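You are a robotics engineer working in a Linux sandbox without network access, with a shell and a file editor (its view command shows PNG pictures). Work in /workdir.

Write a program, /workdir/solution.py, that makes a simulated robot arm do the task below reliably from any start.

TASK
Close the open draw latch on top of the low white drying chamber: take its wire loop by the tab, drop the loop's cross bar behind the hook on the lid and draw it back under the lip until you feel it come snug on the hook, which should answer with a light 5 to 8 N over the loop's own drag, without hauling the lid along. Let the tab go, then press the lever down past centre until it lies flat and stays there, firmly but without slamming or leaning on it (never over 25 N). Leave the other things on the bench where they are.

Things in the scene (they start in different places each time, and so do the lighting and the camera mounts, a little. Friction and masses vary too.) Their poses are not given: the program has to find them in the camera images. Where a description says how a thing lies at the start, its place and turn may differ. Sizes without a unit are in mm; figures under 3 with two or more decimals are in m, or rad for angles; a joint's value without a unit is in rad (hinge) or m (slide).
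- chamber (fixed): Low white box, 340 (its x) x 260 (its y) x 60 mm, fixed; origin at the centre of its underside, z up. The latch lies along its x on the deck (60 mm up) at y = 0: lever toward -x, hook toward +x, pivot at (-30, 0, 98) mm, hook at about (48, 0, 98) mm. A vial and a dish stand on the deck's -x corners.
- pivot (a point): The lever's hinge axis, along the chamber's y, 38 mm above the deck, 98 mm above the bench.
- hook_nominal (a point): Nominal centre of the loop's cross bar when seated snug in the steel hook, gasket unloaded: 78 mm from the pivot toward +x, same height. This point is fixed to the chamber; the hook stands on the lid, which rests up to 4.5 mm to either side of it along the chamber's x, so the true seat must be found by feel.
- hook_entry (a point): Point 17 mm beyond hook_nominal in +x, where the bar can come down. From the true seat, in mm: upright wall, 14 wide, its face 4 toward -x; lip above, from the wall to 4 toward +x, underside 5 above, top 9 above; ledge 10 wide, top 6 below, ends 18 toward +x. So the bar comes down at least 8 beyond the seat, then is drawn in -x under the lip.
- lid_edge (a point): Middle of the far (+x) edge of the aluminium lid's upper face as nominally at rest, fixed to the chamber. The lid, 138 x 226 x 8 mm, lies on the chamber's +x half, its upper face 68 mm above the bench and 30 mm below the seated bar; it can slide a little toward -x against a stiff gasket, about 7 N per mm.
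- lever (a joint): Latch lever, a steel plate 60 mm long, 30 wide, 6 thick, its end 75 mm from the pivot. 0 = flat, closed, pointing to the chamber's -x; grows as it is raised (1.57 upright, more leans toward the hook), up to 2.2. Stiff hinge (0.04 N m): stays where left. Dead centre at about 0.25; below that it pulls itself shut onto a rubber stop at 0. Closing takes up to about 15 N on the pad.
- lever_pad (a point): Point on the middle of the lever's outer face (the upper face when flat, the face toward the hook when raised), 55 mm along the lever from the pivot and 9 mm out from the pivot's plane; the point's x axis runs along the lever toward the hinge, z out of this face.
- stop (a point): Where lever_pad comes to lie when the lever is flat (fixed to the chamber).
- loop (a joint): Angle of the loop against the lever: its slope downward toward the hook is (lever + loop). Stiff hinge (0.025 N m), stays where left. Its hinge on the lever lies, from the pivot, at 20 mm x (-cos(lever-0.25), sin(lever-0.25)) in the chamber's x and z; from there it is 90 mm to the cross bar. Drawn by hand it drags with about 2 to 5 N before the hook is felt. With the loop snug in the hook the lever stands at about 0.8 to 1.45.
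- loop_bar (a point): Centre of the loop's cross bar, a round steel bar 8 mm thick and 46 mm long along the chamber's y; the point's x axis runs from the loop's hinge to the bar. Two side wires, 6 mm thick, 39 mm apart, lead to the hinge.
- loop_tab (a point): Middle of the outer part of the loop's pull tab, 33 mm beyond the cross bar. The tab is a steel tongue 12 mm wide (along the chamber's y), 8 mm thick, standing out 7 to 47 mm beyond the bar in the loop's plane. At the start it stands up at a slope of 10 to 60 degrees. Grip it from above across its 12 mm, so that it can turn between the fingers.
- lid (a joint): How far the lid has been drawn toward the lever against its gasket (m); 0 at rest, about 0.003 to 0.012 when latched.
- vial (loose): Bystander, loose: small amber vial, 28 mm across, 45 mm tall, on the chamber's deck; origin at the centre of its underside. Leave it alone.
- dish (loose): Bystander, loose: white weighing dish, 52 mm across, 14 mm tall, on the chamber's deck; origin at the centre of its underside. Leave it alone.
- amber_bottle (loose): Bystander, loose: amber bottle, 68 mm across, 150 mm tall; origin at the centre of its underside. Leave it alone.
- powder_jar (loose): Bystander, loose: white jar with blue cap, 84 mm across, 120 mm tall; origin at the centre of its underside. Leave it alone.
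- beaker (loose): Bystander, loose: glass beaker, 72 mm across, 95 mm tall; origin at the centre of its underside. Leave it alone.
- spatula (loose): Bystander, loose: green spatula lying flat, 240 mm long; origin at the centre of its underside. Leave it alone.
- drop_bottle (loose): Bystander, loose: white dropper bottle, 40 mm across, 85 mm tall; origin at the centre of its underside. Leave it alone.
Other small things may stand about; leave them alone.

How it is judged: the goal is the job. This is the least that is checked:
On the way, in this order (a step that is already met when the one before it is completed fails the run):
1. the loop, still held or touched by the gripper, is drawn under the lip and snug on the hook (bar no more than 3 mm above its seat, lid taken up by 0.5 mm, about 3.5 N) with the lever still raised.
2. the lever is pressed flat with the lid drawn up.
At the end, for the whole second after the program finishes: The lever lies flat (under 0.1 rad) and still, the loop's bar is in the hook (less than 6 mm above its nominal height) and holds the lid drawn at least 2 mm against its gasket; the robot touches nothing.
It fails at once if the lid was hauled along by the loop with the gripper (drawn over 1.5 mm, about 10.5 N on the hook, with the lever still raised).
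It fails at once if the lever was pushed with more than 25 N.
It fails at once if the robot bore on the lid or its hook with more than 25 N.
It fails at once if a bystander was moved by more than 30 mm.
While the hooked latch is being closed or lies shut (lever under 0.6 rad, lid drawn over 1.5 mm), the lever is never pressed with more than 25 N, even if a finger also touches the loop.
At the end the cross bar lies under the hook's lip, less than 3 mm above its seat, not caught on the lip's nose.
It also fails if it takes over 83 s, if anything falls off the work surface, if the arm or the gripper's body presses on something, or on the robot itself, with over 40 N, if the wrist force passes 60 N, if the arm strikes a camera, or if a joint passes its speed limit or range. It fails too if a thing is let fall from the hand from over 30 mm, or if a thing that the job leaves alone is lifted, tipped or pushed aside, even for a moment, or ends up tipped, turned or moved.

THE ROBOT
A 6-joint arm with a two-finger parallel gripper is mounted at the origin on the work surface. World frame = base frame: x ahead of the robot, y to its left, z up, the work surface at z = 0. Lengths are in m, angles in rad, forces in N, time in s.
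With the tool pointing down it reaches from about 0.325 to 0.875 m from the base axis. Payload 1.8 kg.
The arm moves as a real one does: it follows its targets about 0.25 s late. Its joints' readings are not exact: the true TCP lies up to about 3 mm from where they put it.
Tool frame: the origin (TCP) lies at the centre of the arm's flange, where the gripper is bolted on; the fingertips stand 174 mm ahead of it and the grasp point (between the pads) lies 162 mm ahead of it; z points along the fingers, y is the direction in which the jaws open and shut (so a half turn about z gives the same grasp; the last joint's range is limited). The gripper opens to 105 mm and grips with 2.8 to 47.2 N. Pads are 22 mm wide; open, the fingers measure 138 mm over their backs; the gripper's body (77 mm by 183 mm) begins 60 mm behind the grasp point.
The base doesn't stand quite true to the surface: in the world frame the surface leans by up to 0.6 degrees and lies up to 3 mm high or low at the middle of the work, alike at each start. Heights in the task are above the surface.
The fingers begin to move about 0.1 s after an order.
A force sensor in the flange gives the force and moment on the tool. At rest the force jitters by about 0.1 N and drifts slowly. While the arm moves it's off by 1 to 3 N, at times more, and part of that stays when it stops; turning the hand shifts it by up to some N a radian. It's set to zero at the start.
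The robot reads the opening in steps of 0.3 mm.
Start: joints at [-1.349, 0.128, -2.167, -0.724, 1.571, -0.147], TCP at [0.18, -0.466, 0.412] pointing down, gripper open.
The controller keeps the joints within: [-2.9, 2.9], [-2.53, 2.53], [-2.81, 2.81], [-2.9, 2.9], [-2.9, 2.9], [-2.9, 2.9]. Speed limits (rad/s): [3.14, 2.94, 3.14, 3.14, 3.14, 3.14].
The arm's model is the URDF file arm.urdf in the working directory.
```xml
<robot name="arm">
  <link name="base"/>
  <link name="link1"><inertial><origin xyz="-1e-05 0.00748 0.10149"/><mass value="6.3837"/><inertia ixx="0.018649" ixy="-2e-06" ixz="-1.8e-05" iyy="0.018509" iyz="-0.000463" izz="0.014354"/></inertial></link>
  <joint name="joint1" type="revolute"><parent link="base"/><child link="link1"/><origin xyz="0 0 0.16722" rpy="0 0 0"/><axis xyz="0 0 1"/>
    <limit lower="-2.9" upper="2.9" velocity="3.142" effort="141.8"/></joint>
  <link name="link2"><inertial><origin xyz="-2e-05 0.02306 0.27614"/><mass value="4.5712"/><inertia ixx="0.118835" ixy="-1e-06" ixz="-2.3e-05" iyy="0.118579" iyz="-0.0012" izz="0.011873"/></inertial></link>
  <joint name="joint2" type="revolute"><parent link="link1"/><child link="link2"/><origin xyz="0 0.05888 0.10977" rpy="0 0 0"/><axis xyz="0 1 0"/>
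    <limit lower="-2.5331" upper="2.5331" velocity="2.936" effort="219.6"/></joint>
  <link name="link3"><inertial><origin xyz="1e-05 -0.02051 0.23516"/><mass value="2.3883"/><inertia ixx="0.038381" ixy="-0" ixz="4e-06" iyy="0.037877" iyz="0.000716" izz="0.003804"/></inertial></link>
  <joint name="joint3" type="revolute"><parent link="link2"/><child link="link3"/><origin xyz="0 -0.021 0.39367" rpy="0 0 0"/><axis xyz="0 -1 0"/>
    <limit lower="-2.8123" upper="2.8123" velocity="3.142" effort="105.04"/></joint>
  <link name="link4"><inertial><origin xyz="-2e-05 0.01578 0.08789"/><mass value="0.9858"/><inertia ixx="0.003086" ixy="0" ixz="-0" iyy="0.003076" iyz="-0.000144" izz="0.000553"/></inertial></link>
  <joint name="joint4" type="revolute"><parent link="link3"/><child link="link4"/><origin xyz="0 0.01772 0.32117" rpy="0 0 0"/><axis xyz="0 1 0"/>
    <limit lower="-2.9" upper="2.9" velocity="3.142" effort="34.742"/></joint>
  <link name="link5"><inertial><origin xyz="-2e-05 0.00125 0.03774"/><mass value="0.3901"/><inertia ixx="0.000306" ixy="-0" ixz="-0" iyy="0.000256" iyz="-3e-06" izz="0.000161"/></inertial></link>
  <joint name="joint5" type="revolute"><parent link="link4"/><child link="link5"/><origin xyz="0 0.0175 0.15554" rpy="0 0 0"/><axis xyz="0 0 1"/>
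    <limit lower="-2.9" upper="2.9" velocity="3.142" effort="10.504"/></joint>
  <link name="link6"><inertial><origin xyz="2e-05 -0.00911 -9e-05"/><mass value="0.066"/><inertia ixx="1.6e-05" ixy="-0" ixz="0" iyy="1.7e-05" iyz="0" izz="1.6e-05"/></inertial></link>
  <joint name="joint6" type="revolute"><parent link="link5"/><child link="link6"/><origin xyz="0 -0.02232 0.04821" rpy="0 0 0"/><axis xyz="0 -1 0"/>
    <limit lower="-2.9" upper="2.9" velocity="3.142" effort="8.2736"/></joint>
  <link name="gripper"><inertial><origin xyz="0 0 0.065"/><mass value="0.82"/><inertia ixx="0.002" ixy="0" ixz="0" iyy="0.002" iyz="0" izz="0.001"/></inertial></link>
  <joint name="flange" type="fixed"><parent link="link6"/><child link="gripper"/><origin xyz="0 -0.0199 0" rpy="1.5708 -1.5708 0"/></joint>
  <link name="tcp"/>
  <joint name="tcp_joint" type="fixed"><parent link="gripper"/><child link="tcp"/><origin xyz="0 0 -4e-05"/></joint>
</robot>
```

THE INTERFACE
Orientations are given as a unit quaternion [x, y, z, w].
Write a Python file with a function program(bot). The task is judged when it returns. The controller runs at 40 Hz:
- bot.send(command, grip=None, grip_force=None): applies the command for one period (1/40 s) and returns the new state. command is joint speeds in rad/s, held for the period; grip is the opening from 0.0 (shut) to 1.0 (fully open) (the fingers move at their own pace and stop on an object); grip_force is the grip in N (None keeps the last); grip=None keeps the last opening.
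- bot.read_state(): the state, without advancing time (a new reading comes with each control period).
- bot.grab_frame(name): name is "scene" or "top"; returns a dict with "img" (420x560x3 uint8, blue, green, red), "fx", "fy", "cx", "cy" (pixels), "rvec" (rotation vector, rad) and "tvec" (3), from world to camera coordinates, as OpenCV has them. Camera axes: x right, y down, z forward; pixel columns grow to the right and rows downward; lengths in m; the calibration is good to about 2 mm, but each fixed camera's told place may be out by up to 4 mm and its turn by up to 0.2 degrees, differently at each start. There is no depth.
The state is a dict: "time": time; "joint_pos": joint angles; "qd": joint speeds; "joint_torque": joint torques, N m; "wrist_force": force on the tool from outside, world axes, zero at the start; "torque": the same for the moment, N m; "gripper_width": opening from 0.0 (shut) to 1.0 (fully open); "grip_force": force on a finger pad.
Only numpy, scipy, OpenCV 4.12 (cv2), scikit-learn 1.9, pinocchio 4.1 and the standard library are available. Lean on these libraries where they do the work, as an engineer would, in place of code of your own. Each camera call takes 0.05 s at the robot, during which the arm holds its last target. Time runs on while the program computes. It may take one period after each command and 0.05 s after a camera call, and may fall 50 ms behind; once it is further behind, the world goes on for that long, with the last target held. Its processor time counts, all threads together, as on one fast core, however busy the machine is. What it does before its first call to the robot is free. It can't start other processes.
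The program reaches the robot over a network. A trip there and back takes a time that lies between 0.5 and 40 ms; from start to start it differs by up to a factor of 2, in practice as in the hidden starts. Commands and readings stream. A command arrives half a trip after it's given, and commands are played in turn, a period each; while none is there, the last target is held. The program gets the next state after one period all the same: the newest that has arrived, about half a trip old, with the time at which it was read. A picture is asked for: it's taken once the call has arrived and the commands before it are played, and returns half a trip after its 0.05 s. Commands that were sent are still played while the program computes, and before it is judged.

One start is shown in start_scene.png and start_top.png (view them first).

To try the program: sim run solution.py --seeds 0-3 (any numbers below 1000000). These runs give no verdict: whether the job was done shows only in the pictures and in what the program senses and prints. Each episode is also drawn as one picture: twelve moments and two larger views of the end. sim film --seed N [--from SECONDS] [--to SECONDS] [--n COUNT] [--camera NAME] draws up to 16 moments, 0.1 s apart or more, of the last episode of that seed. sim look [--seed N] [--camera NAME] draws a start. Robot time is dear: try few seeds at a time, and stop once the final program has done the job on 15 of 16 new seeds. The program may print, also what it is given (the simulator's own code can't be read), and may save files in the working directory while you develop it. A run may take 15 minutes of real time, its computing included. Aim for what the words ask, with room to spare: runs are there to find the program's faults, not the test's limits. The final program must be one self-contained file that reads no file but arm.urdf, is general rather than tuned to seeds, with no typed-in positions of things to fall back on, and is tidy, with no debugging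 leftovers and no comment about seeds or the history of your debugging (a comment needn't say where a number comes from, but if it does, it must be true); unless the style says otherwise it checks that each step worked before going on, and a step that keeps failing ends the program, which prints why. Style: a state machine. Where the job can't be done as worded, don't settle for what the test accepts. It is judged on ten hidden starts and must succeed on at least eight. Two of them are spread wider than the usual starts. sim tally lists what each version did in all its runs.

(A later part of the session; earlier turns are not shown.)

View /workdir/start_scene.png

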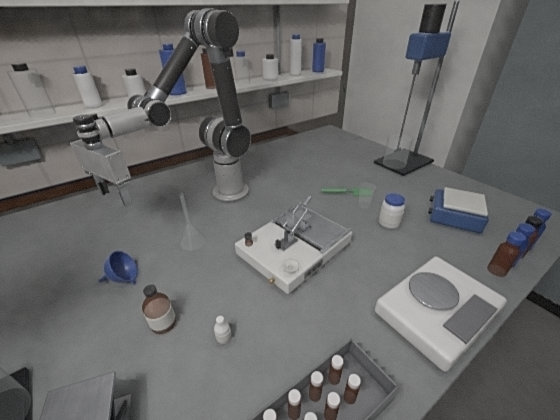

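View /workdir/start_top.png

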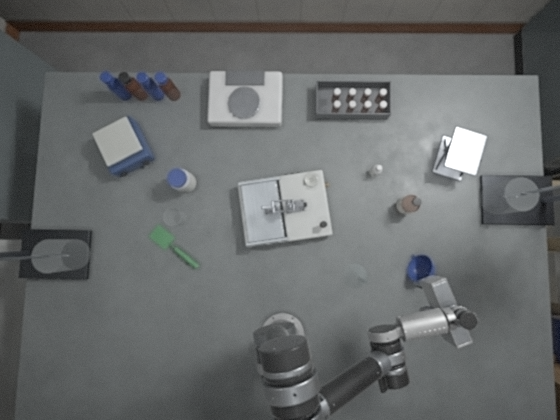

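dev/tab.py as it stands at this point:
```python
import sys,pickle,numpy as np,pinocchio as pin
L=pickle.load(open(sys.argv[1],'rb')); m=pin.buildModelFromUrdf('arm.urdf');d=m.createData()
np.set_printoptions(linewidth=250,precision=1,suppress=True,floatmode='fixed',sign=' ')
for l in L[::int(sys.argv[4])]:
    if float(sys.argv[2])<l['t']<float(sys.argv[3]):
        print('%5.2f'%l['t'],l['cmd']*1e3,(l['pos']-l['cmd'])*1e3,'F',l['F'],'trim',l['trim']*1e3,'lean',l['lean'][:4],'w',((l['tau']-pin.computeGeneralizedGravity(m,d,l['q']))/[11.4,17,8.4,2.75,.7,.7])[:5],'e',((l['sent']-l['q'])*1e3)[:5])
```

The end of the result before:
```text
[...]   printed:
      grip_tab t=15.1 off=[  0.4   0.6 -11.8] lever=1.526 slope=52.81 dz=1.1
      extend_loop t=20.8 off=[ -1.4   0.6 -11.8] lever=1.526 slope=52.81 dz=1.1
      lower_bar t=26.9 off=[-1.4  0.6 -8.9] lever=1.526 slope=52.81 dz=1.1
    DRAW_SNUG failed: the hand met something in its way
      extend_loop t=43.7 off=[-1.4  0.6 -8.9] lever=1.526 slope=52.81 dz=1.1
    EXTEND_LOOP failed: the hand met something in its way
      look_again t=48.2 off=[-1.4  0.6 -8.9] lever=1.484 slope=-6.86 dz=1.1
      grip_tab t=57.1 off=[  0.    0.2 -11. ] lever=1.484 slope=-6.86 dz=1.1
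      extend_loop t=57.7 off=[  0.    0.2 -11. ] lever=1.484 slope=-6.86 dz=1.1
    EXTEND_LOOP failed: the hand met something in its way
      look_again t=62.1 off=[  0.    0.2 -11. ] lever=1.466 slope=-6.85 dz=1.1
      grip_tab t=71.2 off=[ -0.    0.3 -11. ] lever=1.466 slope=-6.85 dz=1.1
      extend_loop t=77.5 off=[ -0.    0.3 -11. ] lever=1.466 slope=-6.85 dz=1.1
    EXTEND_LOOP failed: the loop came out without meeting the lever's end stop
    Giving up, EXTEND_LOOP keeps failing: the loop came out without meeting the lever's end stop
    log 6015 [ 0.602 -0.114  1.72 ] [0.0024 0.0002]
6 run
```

```bash
cd /workdir; python3 dev/plot.py data/log_6015.pkl 20 46; cp /tmp/p.png /tmp/p2.png; python3 dev/plot.py data/log_5843.pkl 20 44; python3 dev/tab.py data/log_5843.pkl 26.5 42 12
```

View /tmp/p.png

View /tmp/p2.png

```text
26.71 [ 93.4   0.4  81.4] [ 0.2 -0.3  1.1] F [ 0.8  9.0  3.1] trim [-1.6 -2.3  3.7] lean [-1.0  1.0 -1.0 -1.0] w [-1.0  1.0 -0.6 -1.6  0.4] e [-11.8   2.6   0.5  -4.3   0.6]
27.01 [ 93.5   0.4  81.8] [-0.0 -0.5 -0.1] F [  2.1  11.7   7.9] trim [-1.6 -2.3  3.7] lean [ 0.5 -1.0 -0.4  1.0] w [-0.9  0.9 -0.6 -1.4  0.5] e [ -4.0 -11.1   3.8  10.7   0.5]
27.31 [ 93.6   0.4  83.0] [-0.1 -0.5 -1.3] F [  1.9  11.7   7.6] trim [-1.6 -2.2  3.7] lean [ 0.9 -1.0 -0.8  1.0] w [ 0.4 -1.1 -0.3  0.4  0.4] e [ -2.0 -14.5   1.6  14.0   0.5]
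27.61 [ 93.6   0.4  83.8] [-0.0 -0.2 -0.8] F [ 2.7  8.6  0.5] trim [-1.6 -2.1  3.8] lean [ 1.0 -1.0 -0.6  1.0] w [ 0.8 -1.0 -0.3  0.4  0.4] e [ -1.3 -13.0   2.9  11.5   0.2]
27.91 [ 93.2   0.4  83.7] [ 0.5 -0.1 -0.2] F [ 2.2  8.4  0.1] trim [-1.6 -2.2  4.0] lean [-1.0 -1.0  0.0  1.0] w [ 0.1 -1.1 -0.0  0.4  0.4] e [-12.1 -11.3   5.9   9.8   0.1]
28.21 [ 92.5   0.4  83.7] [ 1.1 -0.1 -0.1] F [ 2.0  8.3  0.3] trim [-1.6 -2.2  4.0] lean [-1.0 -0.8  0.8  1.0] w [-1.1 -1.0  0.6  0.4  0.4] e [-13.2 -10.0  10.1   9.6   0.2]
28.51 [ 91.8   0.4  83.7] [ 1.8 -0.0 -0.0] F [ 2.3  8.0  0.4] trim [-1.6 -2.2  4.1] lean [-1.0 -0.5  1.0  1.0] w [-1.3 -0.8  1.2  0.4  0.4] e [-14.3  -8.3  11.3   9.6   0.2]
28.81 [ 91.2   0.4  83.6] [ 1.5  0.1 -0.1] F [ 4.3  7.6  0.3] trim [-1.6 -2.3  4.1] lean [-1.0 -0.2  1.0  1.0] w [-1.2 -0.5  1.3  0.4  0.4] e [-13.7  -6.7  11.7   9.6   0.0]
29.11 [ 90.5   0.4  83.6] [ 1.5  0.1 -0.0] F [ 4.5  7.0  0.6] trim [-1.6 -2.4  4.1] lean [-1.0  0.2  1.0  1.0] w [-1.2 -0.1  1.4  0.4  0.4] e [-13.6  -4.5  12.1   9.9   0.0]
29.41 [ 89.8   0.4  83.6] [ 1.5  0.1 -0.0] F [ 4.4  7.1  0.9] trim [-1.6 -2.4  4.2] lean [-1.0  0.7  1.0  1.0] w [-1.2  0.3  1.5  0.5  0.5] e [-13.6  -1.9  12.4  10.1   0.0]
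29.71 [ 89.2   0.4  83.6] [ 1.5  0.2  0.0] F [ 4.5  6.5  1.0] trim [-1.6 -2.5  4.2] lean [-1.0  1.0  1.0  1.0] w [-1.2  0.8  1.5  0.5  0.5] e [-13.6  -0.4  12.9  10.4   0.0]
30.01 [ 88.5   0.4  83.6] [ 1.5  0.2  0.0] F [ 4.4  6.5  1.2] trim [-1.6 -2.6  4.2] lean [-1.0  1.0  1.0  1.0] w [-1.2  0.9  1.6  0.6  0.4] e [-13.5  -0.2  13.4  10.7   0.1]
30.31 [ 87.8   0.4  83.6] [ 1.5  0.0  0.0] F [ 4.2  7.8  0.6] trim [-1.6 -2.7  4.1] lean [-1.0  1.0  1.0  1.0] w [-1.1  0.9  1.5  0.4  0.5] e [-13.5   0.0  12.9   9.6   0.1]
30.61 [ 87.2   0.4  83.6] [ 1.5 -0.1  0.1] F [ 3.9  8.4  0.4] trim [-1.6 -2.8  4.1] lean [-1.0  1.0  1.0  1.0] w [-1.1  1.0  1.5  0.4  0.5] e [-13.5   0.2  12.9   9.6   0.1]
30.91 [ 86.5   0.4  83.6] [ 1.4 -0.1  0.1] F [ 4.1  9.0  0.8] trim [-1.6 -2.8  4.0] lean [-1.0  1.0  1.0  1.0] w [-1.1  1.0  1.6  0.4  0.4] e [-13.4   0.4  12.9   9.6   0.1]
31.21 [ 85.9   0.4  83.7] [ 1.4 -0.1  0.2] F [ 4.2  8.7  0.8] trim [-1.6 -2.8  4.0] lean [-1.0  1.0  1.0  1.0] w [-1.1  1.1  1.6  0.4  0.4] e [-13.4   0.6  12.9   9.5   0.1]
31.51 [ 85.2   0.4  83.7] [ 1.4 -0.1  0.1] F [ 4.2  9.0  0.5] trim [-1.6 -2.8  3.9] lean [-1.0  1.0  1.0  1.0] w [-1.1  1.1  1.6  0.4  0.4] e [-13.4   0.8  13.0   9.5   0.1]
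31.81 [ 84.6   0.4  83.8] [ 1.4 -0.1  0.0] F [ 3.6  9.3  0.7] trim [-1.6 -2.8  3.8] lean [-1.0  1.0  1.0  1.0] w [-1.1  1.0  1.6  0.4  0.4] e [-13.4   0.7  13.0   9.6   0.1]
32.11 [ 83.9   0.4  83.8] [ 1.4 -0.1 -0.5] F [ 3.9  8.3  0.9] trim [-1.6 -2.8  3.9] lean [-1.0 -0.6  1.0  1.0] w [-1.1  0.3  1.6  0.5  0.4] e [-13.3  -8.9  12.9  10.4   0.1]
32.41 [ 83.3   0.4  83.9] [ 1.4  0.1 -0.7] F [ 4.2  8.5  0.6] trim [-1.6 -2.8  4.2] lean [-1.0 -1.0  1.0  1.0] w [-1.1 -0.9  1.5  0.4  0.5] e [-13.3 -11.6  12.8  10.2   0.1]
32.71 [ 82.7   0.4  84.0] [ 1.4  0.1 -0.8] F [ 3.7  8.1  0.8] trim [-1.6 -2.8  4.5] lean [-1.0 -1.0  1.0  1.0] w [-1.1 -1.2  1.5  0.4  0.4] e [-13.3 -12.5  12.7  10.5   0.1]
33.01 [ 82.0   0.4  84.1] [ 1.5  0.1 -0.3] F [ 4.2  8.3  0.2] trim [-1.6 -2.9  4.7] lean [-1.0 -1.0  1.0  1.0] w [-1.1 -1.0  1.6  0.4  0.4] e [-13.4 -11.7  12.9  10.2   0.1]
33.31 [ 81.4   0.4  84.2] [ 1.6  0.2 -0.2] F [ 4.6  7.4 -0.5] trim [-1.6 -2.9  4.8] lean [-1.0 -1.0  1.0  1.0] w [-1.1 -1.1  1.6  0.4  0.5] e [-13.4 -11.4  13.3  10.0   0.0]
33.61 [ 80.7   0.4  84.3] [ 1.6  0.3 -0.3] F [ 4.4  6.8 -0.9] trim [-1.6 -3.0  4.9] lean [-1.0 -1.0  1.0  1.0] w [-1.2 -1.1  1.7  0.4  0.4] e [-13.4 -11.4  13.8  10.2  -0.0]
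33.91 [ 80.1   0.4  84.5] [ 1.6  0.1 -0.3] F [ 4.7  8.0 -1.6] trim [-1.6 -3.1  4.9] lean [-1.0 -1.0  1.0  1.0] w [-1.2 -1.1  1.6  0.3  0.4] e [-13.5 -11.6  13.3   9.5  -0.1]
34.21 [ 79.5   0.4  84.6] [ 1.7  0.1 -0.3] F [ 5.0  7.5 -1.7] trim [-1.6 -3.2  5.0] lean [-1.0 -1.0  1.0  1.0] w [-1.2 -1.1  1.6  0.3  0.4] e [-13.5 -11.7  13.3   9.5  -0.1]
34.51 [ 78.9   0.4  84.8] [ 1.8  0.1 -0.4] F [ 5.6  7.6 -2.3] trim [-1.6 -3.2  5.1] lean [-1.0 -1.0  1.0  1.0] w [-1.2 -1.1  1.6  0.3  0.4] e [-13.6 -11.9  13.4   9.4  -0.2]
34.81 [ 78.2   0.4  85.0] [ 1.9  0.1 -0.4] F [ 5.1  7.3 -2.6] trim [-1.6 -3.3  5.2] lean [-1.0 -1.0  1.0  1.0] w [-1.2 -1.2  1.6  0.3  0.2] e [-13.7 -12.0  13.6   9.4  -0.5]
35.11 [ 77.6   0.4  85.2] [ 2.1  0.2 -0.4] F [ 5.8  7.5 -3.2] trim [-1.6 -3.3  5.3] lean [-1.0 -1.0  1.0  1.0] w [-1.2 -1.2  1.7  0.2 -0.0] e [-13.8 -12.2  13.7   9.3  -1.1]
35.41 [ 77.0   0.4  85.4] [ 2.3  0.2 -0.5] F [ 6.2  7.8 -3.4] trim [-1.6 -3.4  5.4] lean [-1.0 -1.0  1.0  1.0] w [-1.2 -1.2  1.7  0.2 -0.3] e [-13.9 -12.4  13.8   9.2  -1.5]
35.71 [ 76.4   0.4  85.7] [ 2.5  0.2 -0.5] F [ 6.1  7.6 -3.3] trim [-1.6 -3.5  5.5] lean [-1.0 -1.0  1.0  1.0] w [-1.3 -1.2  1.7  0.2 -0.4] e [-14.0 -12.5  13.9   9.2  -1.8]
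36.01 [ 75.8   0.4  86.0] [ 2.6  0.2 -0.5] F [ 6.6  7.6 -3.7] trim [-1.6 -3.5  5.7] lean [-1.0 -1.0  1.0  1.0] w [-1.3 -1.2  1.7  0.2 -0.3] e [-14.1 -12.6  14.1   9.2  -1.9]
36.31 [ 75.2   0.4  86.4] [ 2.7  0.2 -0.5] F [ 7.3  8.2 -4.0] trim [-1.6 -3.6  5.8] lean [-1.0 -1.0  1.0  1.0] w [-1.3 -1.2  1.7  0.1 -0.4] e [-14.3 -12.7  14.1   9.0  -1.9]
36.61 [ 74.6   0.4  86.8] [ 2.9  0.2 -0.5] F [ 7.7  8.1 -4.0] trim [-1.6 -3.6  5.8] lean [-1.0 -1.0  1.0  1.0] w [-1.3 -1.2  1.7  0.1 -0.7] e [-14.3 -12.9  14.2   9.0  -2.6]
36.91 [ 74.0   0.4  87.2] [ 3.0  0.2 -0.6] F [ 8.0  8.2 -4.3] trim [-1.6 -3.7  5.9] lean [-1.0 -1.0  1.0  1.0] w [-1.3 -1.2  1.8  0.1 -0.8] e [-14.5 -13.1  14.3   9.1  -2.7]
37.21 [ 73.4   0.4  87.8] [ 3.1  0.2 -0.6] F [ 8.7  7.7 -4.2] trim [-1.6 -3.7  6.0] lean [-1.0 -1.0  1.0  1.0] w [-1.4 -1.2  1.8  0.1 -0.8] e [-14.6 -13.3  14.4   9.3  -2.8]
37.51 [ 72.8   0.4  88.6] [ 3.2  0.3 -1.0] F [ 8.9  6.9 -5.1] trim [-1.6 -3.8  6.1] lean [-1.0 -1.0  1.0  1.0] w [-1.4 -1.3  1.8  0.0 -0.7] e [-14.7 -13.9  14.7   9.5  -2.8]
37.81 [ 72.2   0.4  90.1] [ 3.5  0.5 -2.1] F [  8.5   4.5 -10.0] trim [-1.6 -3.9  6.3] lean [-1.0 -1.0  1.0  1.0] w [-1.4 -1.4  1.8 -0.1 -1.1] e [-14.7 -16.4  15.3  11.0  -3.5]
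38.11 [ 72.1   0.4  90.9] [ 3.1  1.0 -2.2] F [  5.5  -1.1 -20.4] trim [-1.6 -4.2  6.8] lean [-0.7 -1.0  1.0  1.0] w [-1.3 -1.7  1.9 -0.3 -1.2] e [-12.2 -16.4  15.7   8.4  -3.3]
38.41 [ 72.1   0.4  90.8] [ 2.0  1.2 -0.9] F [  3.7  -0.6 -30.9] trim [-1.6 -4.6  7.6] lean [-0.1 -1.0  1.0  1.0] w [-1.1 -2.0  2.3 -1.0 -1.6] e [ -7.5 -13.9  14.9   2.3  -3.0]
38.71 [ 72.1   0.4  90.8] [ 1.9  1.2 -0.8] F [  1.8  -0.4 -31.8] trim [-1.6 -5.1  8.0] lean [ 0.4 -1.0  1.0  1.0] w [-0.7 -2.1  2.4 -1.1 -1.6] e [ -4.6 -13.6  15.2   0.9  -2.8]
39.01 [ 72.1   0.4  90.8] [ 1.9  1.1 -0.8] F [  2.0   1.0 -32.0] trim [-1.6 -5.5  8.4] lean [ 0.9 -1.0  1.0  1.0] w [-0.2 -2.1  2.5 -1.2 -1.6] e [ -2.0 -13.7  15.6   0.2  -2.8]
39.31 [ 72.1   0.4  90.8] [ 1.9  1.1 -0.7] F [  1.7   2.0 -31.6] trim [-1.6 -5.8  8.7] lean [ 1.0 -1.0  1.0  1.0] w [ 0.2 -2.2  2.6 -1.3 -1.6] e [ -1.4 -13.8  16.0  -0.5  -2.7]
39.61 [ 72.1   0.4  90.8] [ 1.9  1.1 -0.7] F [  2.1   2.9 -31.8] trim [-1.6 -6.1  9.1] lean [ 1.0 -1.0  1.0  1.0] w [ 0.2 -2.2  2.6 -1.4 -1.6] e [ -1.3 -14.0  16.3  -1.0  -2.7]
39.91 [ 72.1   0.4  90.8] [ 1.8  1.1 -0.6] F [  0.8   4.4 -31.7] trim [-1.6 -6.3  9.4] lean [ 1.0 -1.0  1.0  1.0] w [ 0.2 -2.2  2.7 -1.4 -1.6] e [ -1.2 -14.0  16.4  -1.6  -2.5]
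40.21 [ 72.1   0.4  90.8] [ 1.8  1.1 -0.6] F [  1.5   5.0 -31.6] trim [-1.6 -6.5  9.6] lean [ 1.0 -1.0  1.0  1.0] w [ 0.3 -2.2  2.7 -1.5 -1.4] e [ -1.1 -14.1  16.6  -2.0  -2.3]
40.51 [ 72.1   0.4  90.8] [ 1.7  1.1 -0.4] F [ -0.1   5.3 -32.3] trim [-1.6 -6.7  9.9] lean [ 1.0 -1.0  1.0  1.0] w [ 0.3 -2.2  2.8 -1.5 -1.5] e [ -1.0 -14.1  16.7  -2.4  -2.2]
40.81 [ 72.1   0.4  90.8] [ 1.7  1.1 -0.4] F [  0.9   5.6 -32.7] trim [-1.6 -6.9 10.1] lean [ 1.0 -1.0  1.0  1.0] w [ 0.3 -2.2  2.8 -1.6 -1.3] e [ -1.0 -14.2  16.9  -2.7  -2.0]
41.11 [ 72.1   0.4  90.8] [ 1.7  1.1 -0.4] F [  0.6   6.3 -31.3] trim [-1.6 -7.0 10.2] lean [ 1.0 -1.0  1.0  1.0] w [ 0.3 -2.2  2.8 -1.6 -1.3] e [ -0.9 -14.2  17.0  -3.0  -2.0]
41.41 [ 73.7   1.4  90.6] [-0.1 -0.3  0.4] F [  2.7  10.8 -25.2] trim [ 0.0  0.0  0.0] lean [ 0.8 -0.0 -0.5 -0.3] w [ 0.4 -1.7  2.5 -1.7 -1.2] e [  0.6   7.0 -22.2 -56.0  -1.8]
41.71 [ 73.7   1.4  90.6] [-1.4 -5.6  6.8] F [-0.5  1.1 -0.2] trim [ 0.0  0.0  0.0] lean [ 0.8 -0.0 -0.5 -0.3] w [ 0.6  1.2 -1.0 -1.0 -1.2] e [  0.7   7.6 -13.0 -10.4  -0.9]
```

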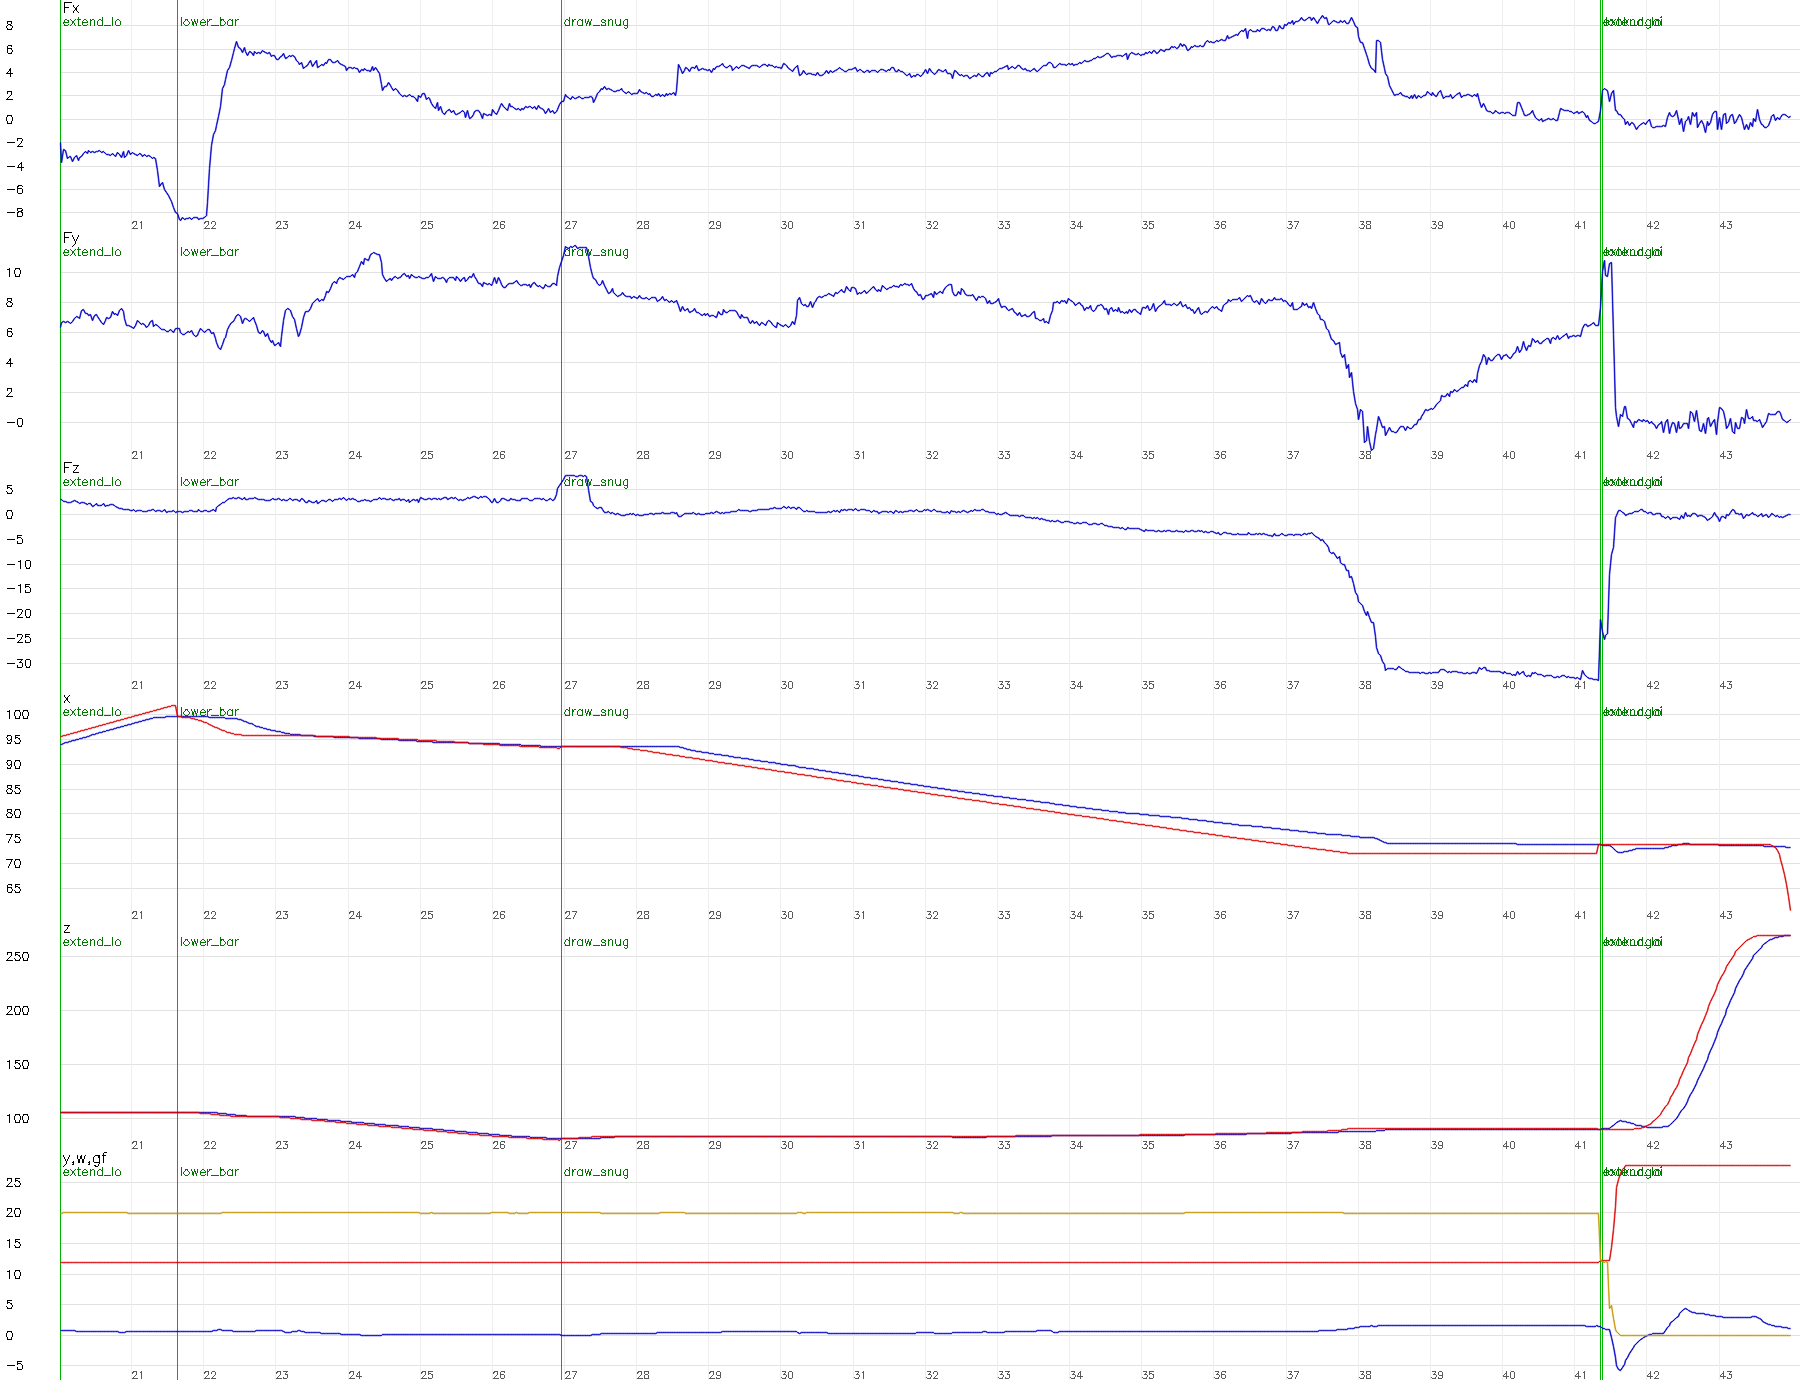

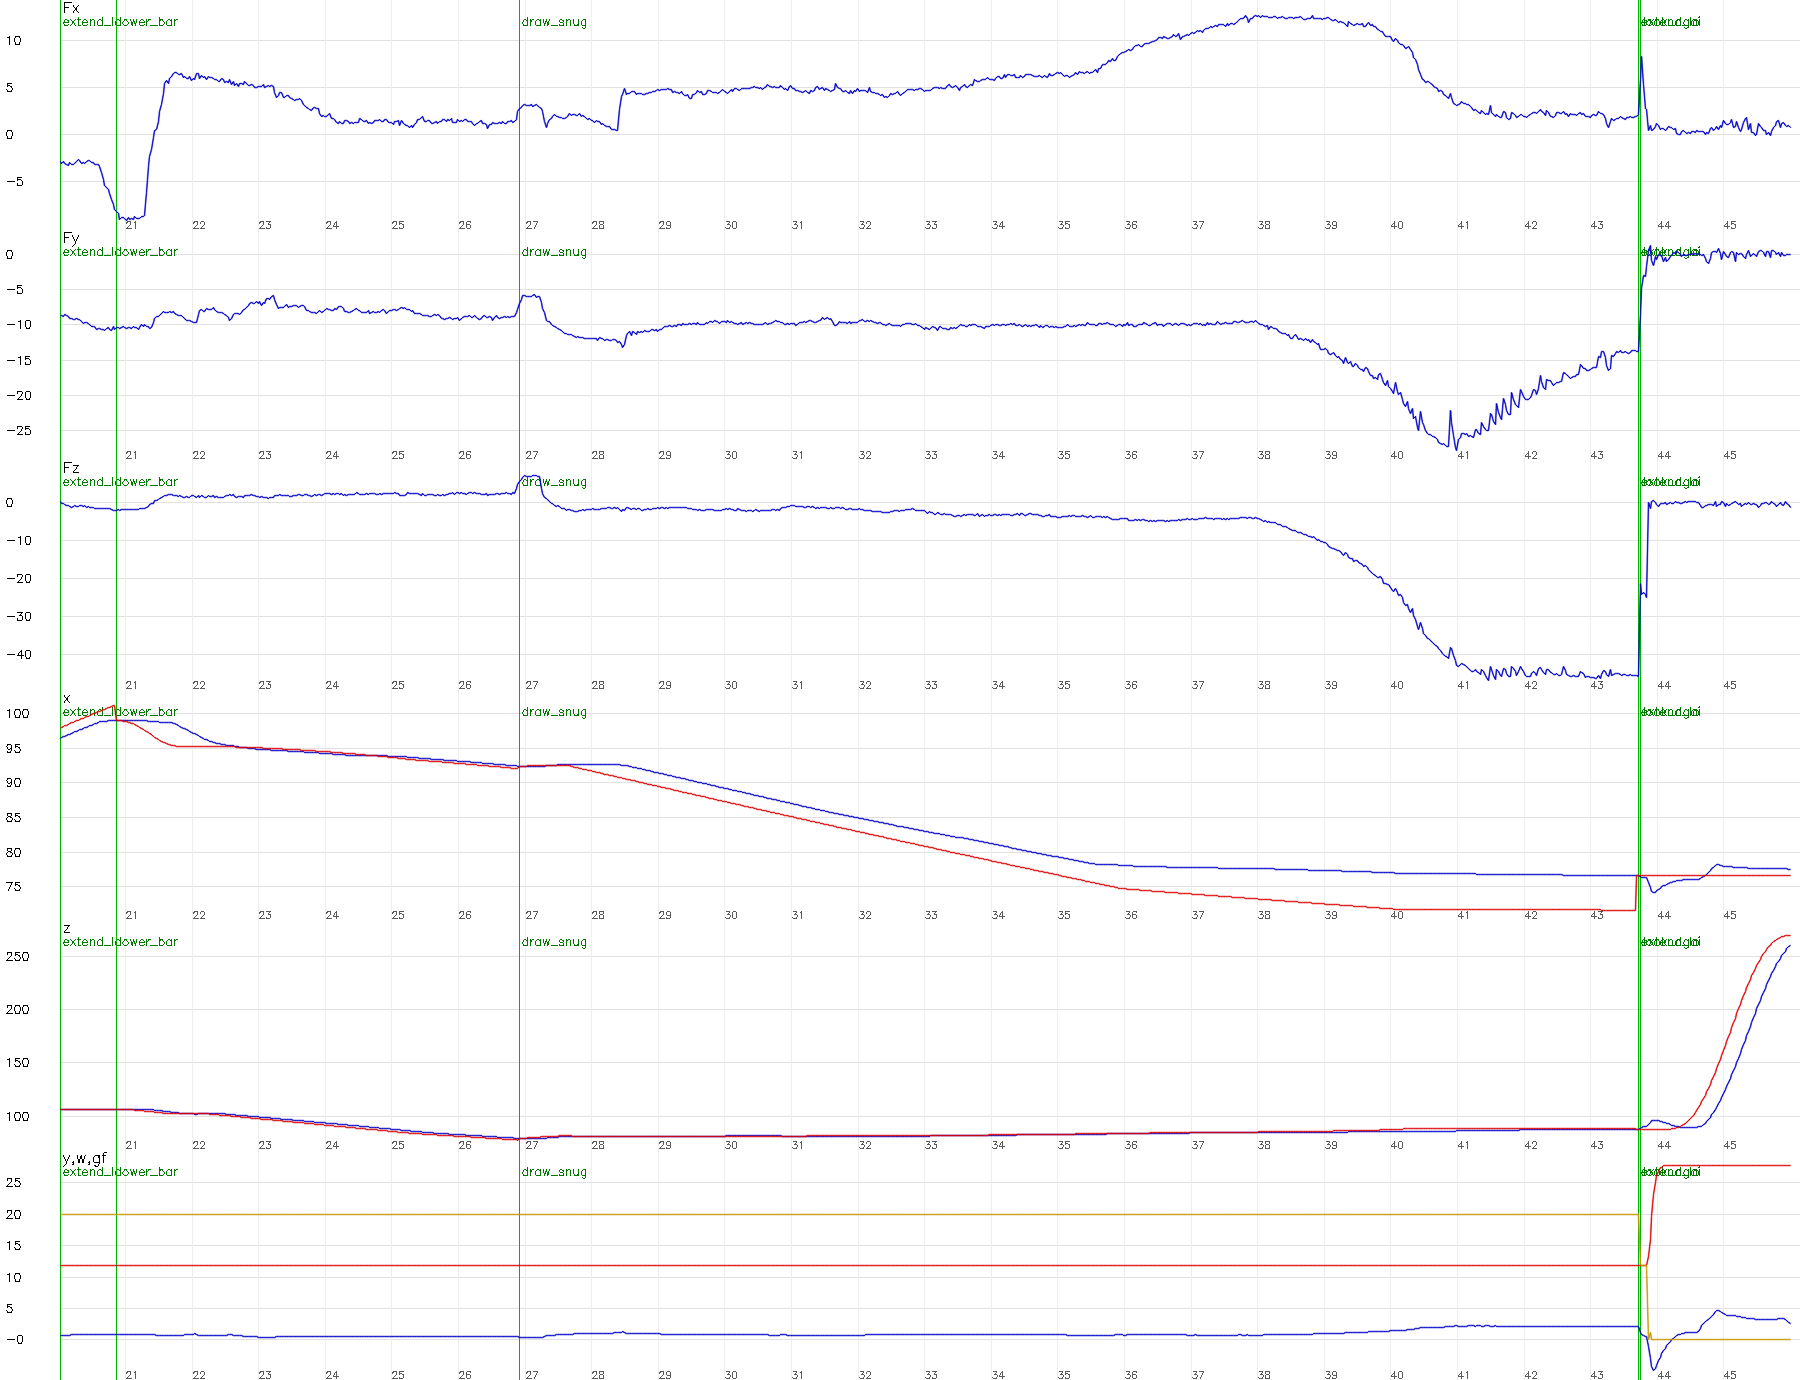

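```bash
cd /workdir; cat > dev/sag.py <<'E'
import pickle, numpy as np
def program(bot):
    a=[bot.grab_frame('scene') for _ in range(4)]
    for _ in range(440): bot.send(np.zeros(6))
    b=[bot.grab_frame('scene') for _ in range(4)]
    pickle.dump((a,b),open('/workdir/data/sag.pkl','wb'))
E
sim run dev/sag.py --seeds 8 | head -1; python3 - <<'E'
import pickle,cv2,numpy as np
a,b=[np.mean([f['img'] for f in x],0) for x in pickle.load(open('/workdir/data/sag.pkl','rb'))]
c=lambda i:cv2.resize(i[160:240,280:360],None,fx=8,fy=8,interpolation=cv2.INTER_CUBIC)
cv2.imwrite('/tmp/a.png',np.hstack([c(a),c(b),c(128+3*(b-a))]).clip(0,255).astype(np.uint8))
E
```

View /tmp/a.png

```text
seed 8: ran (12.83 s)
```

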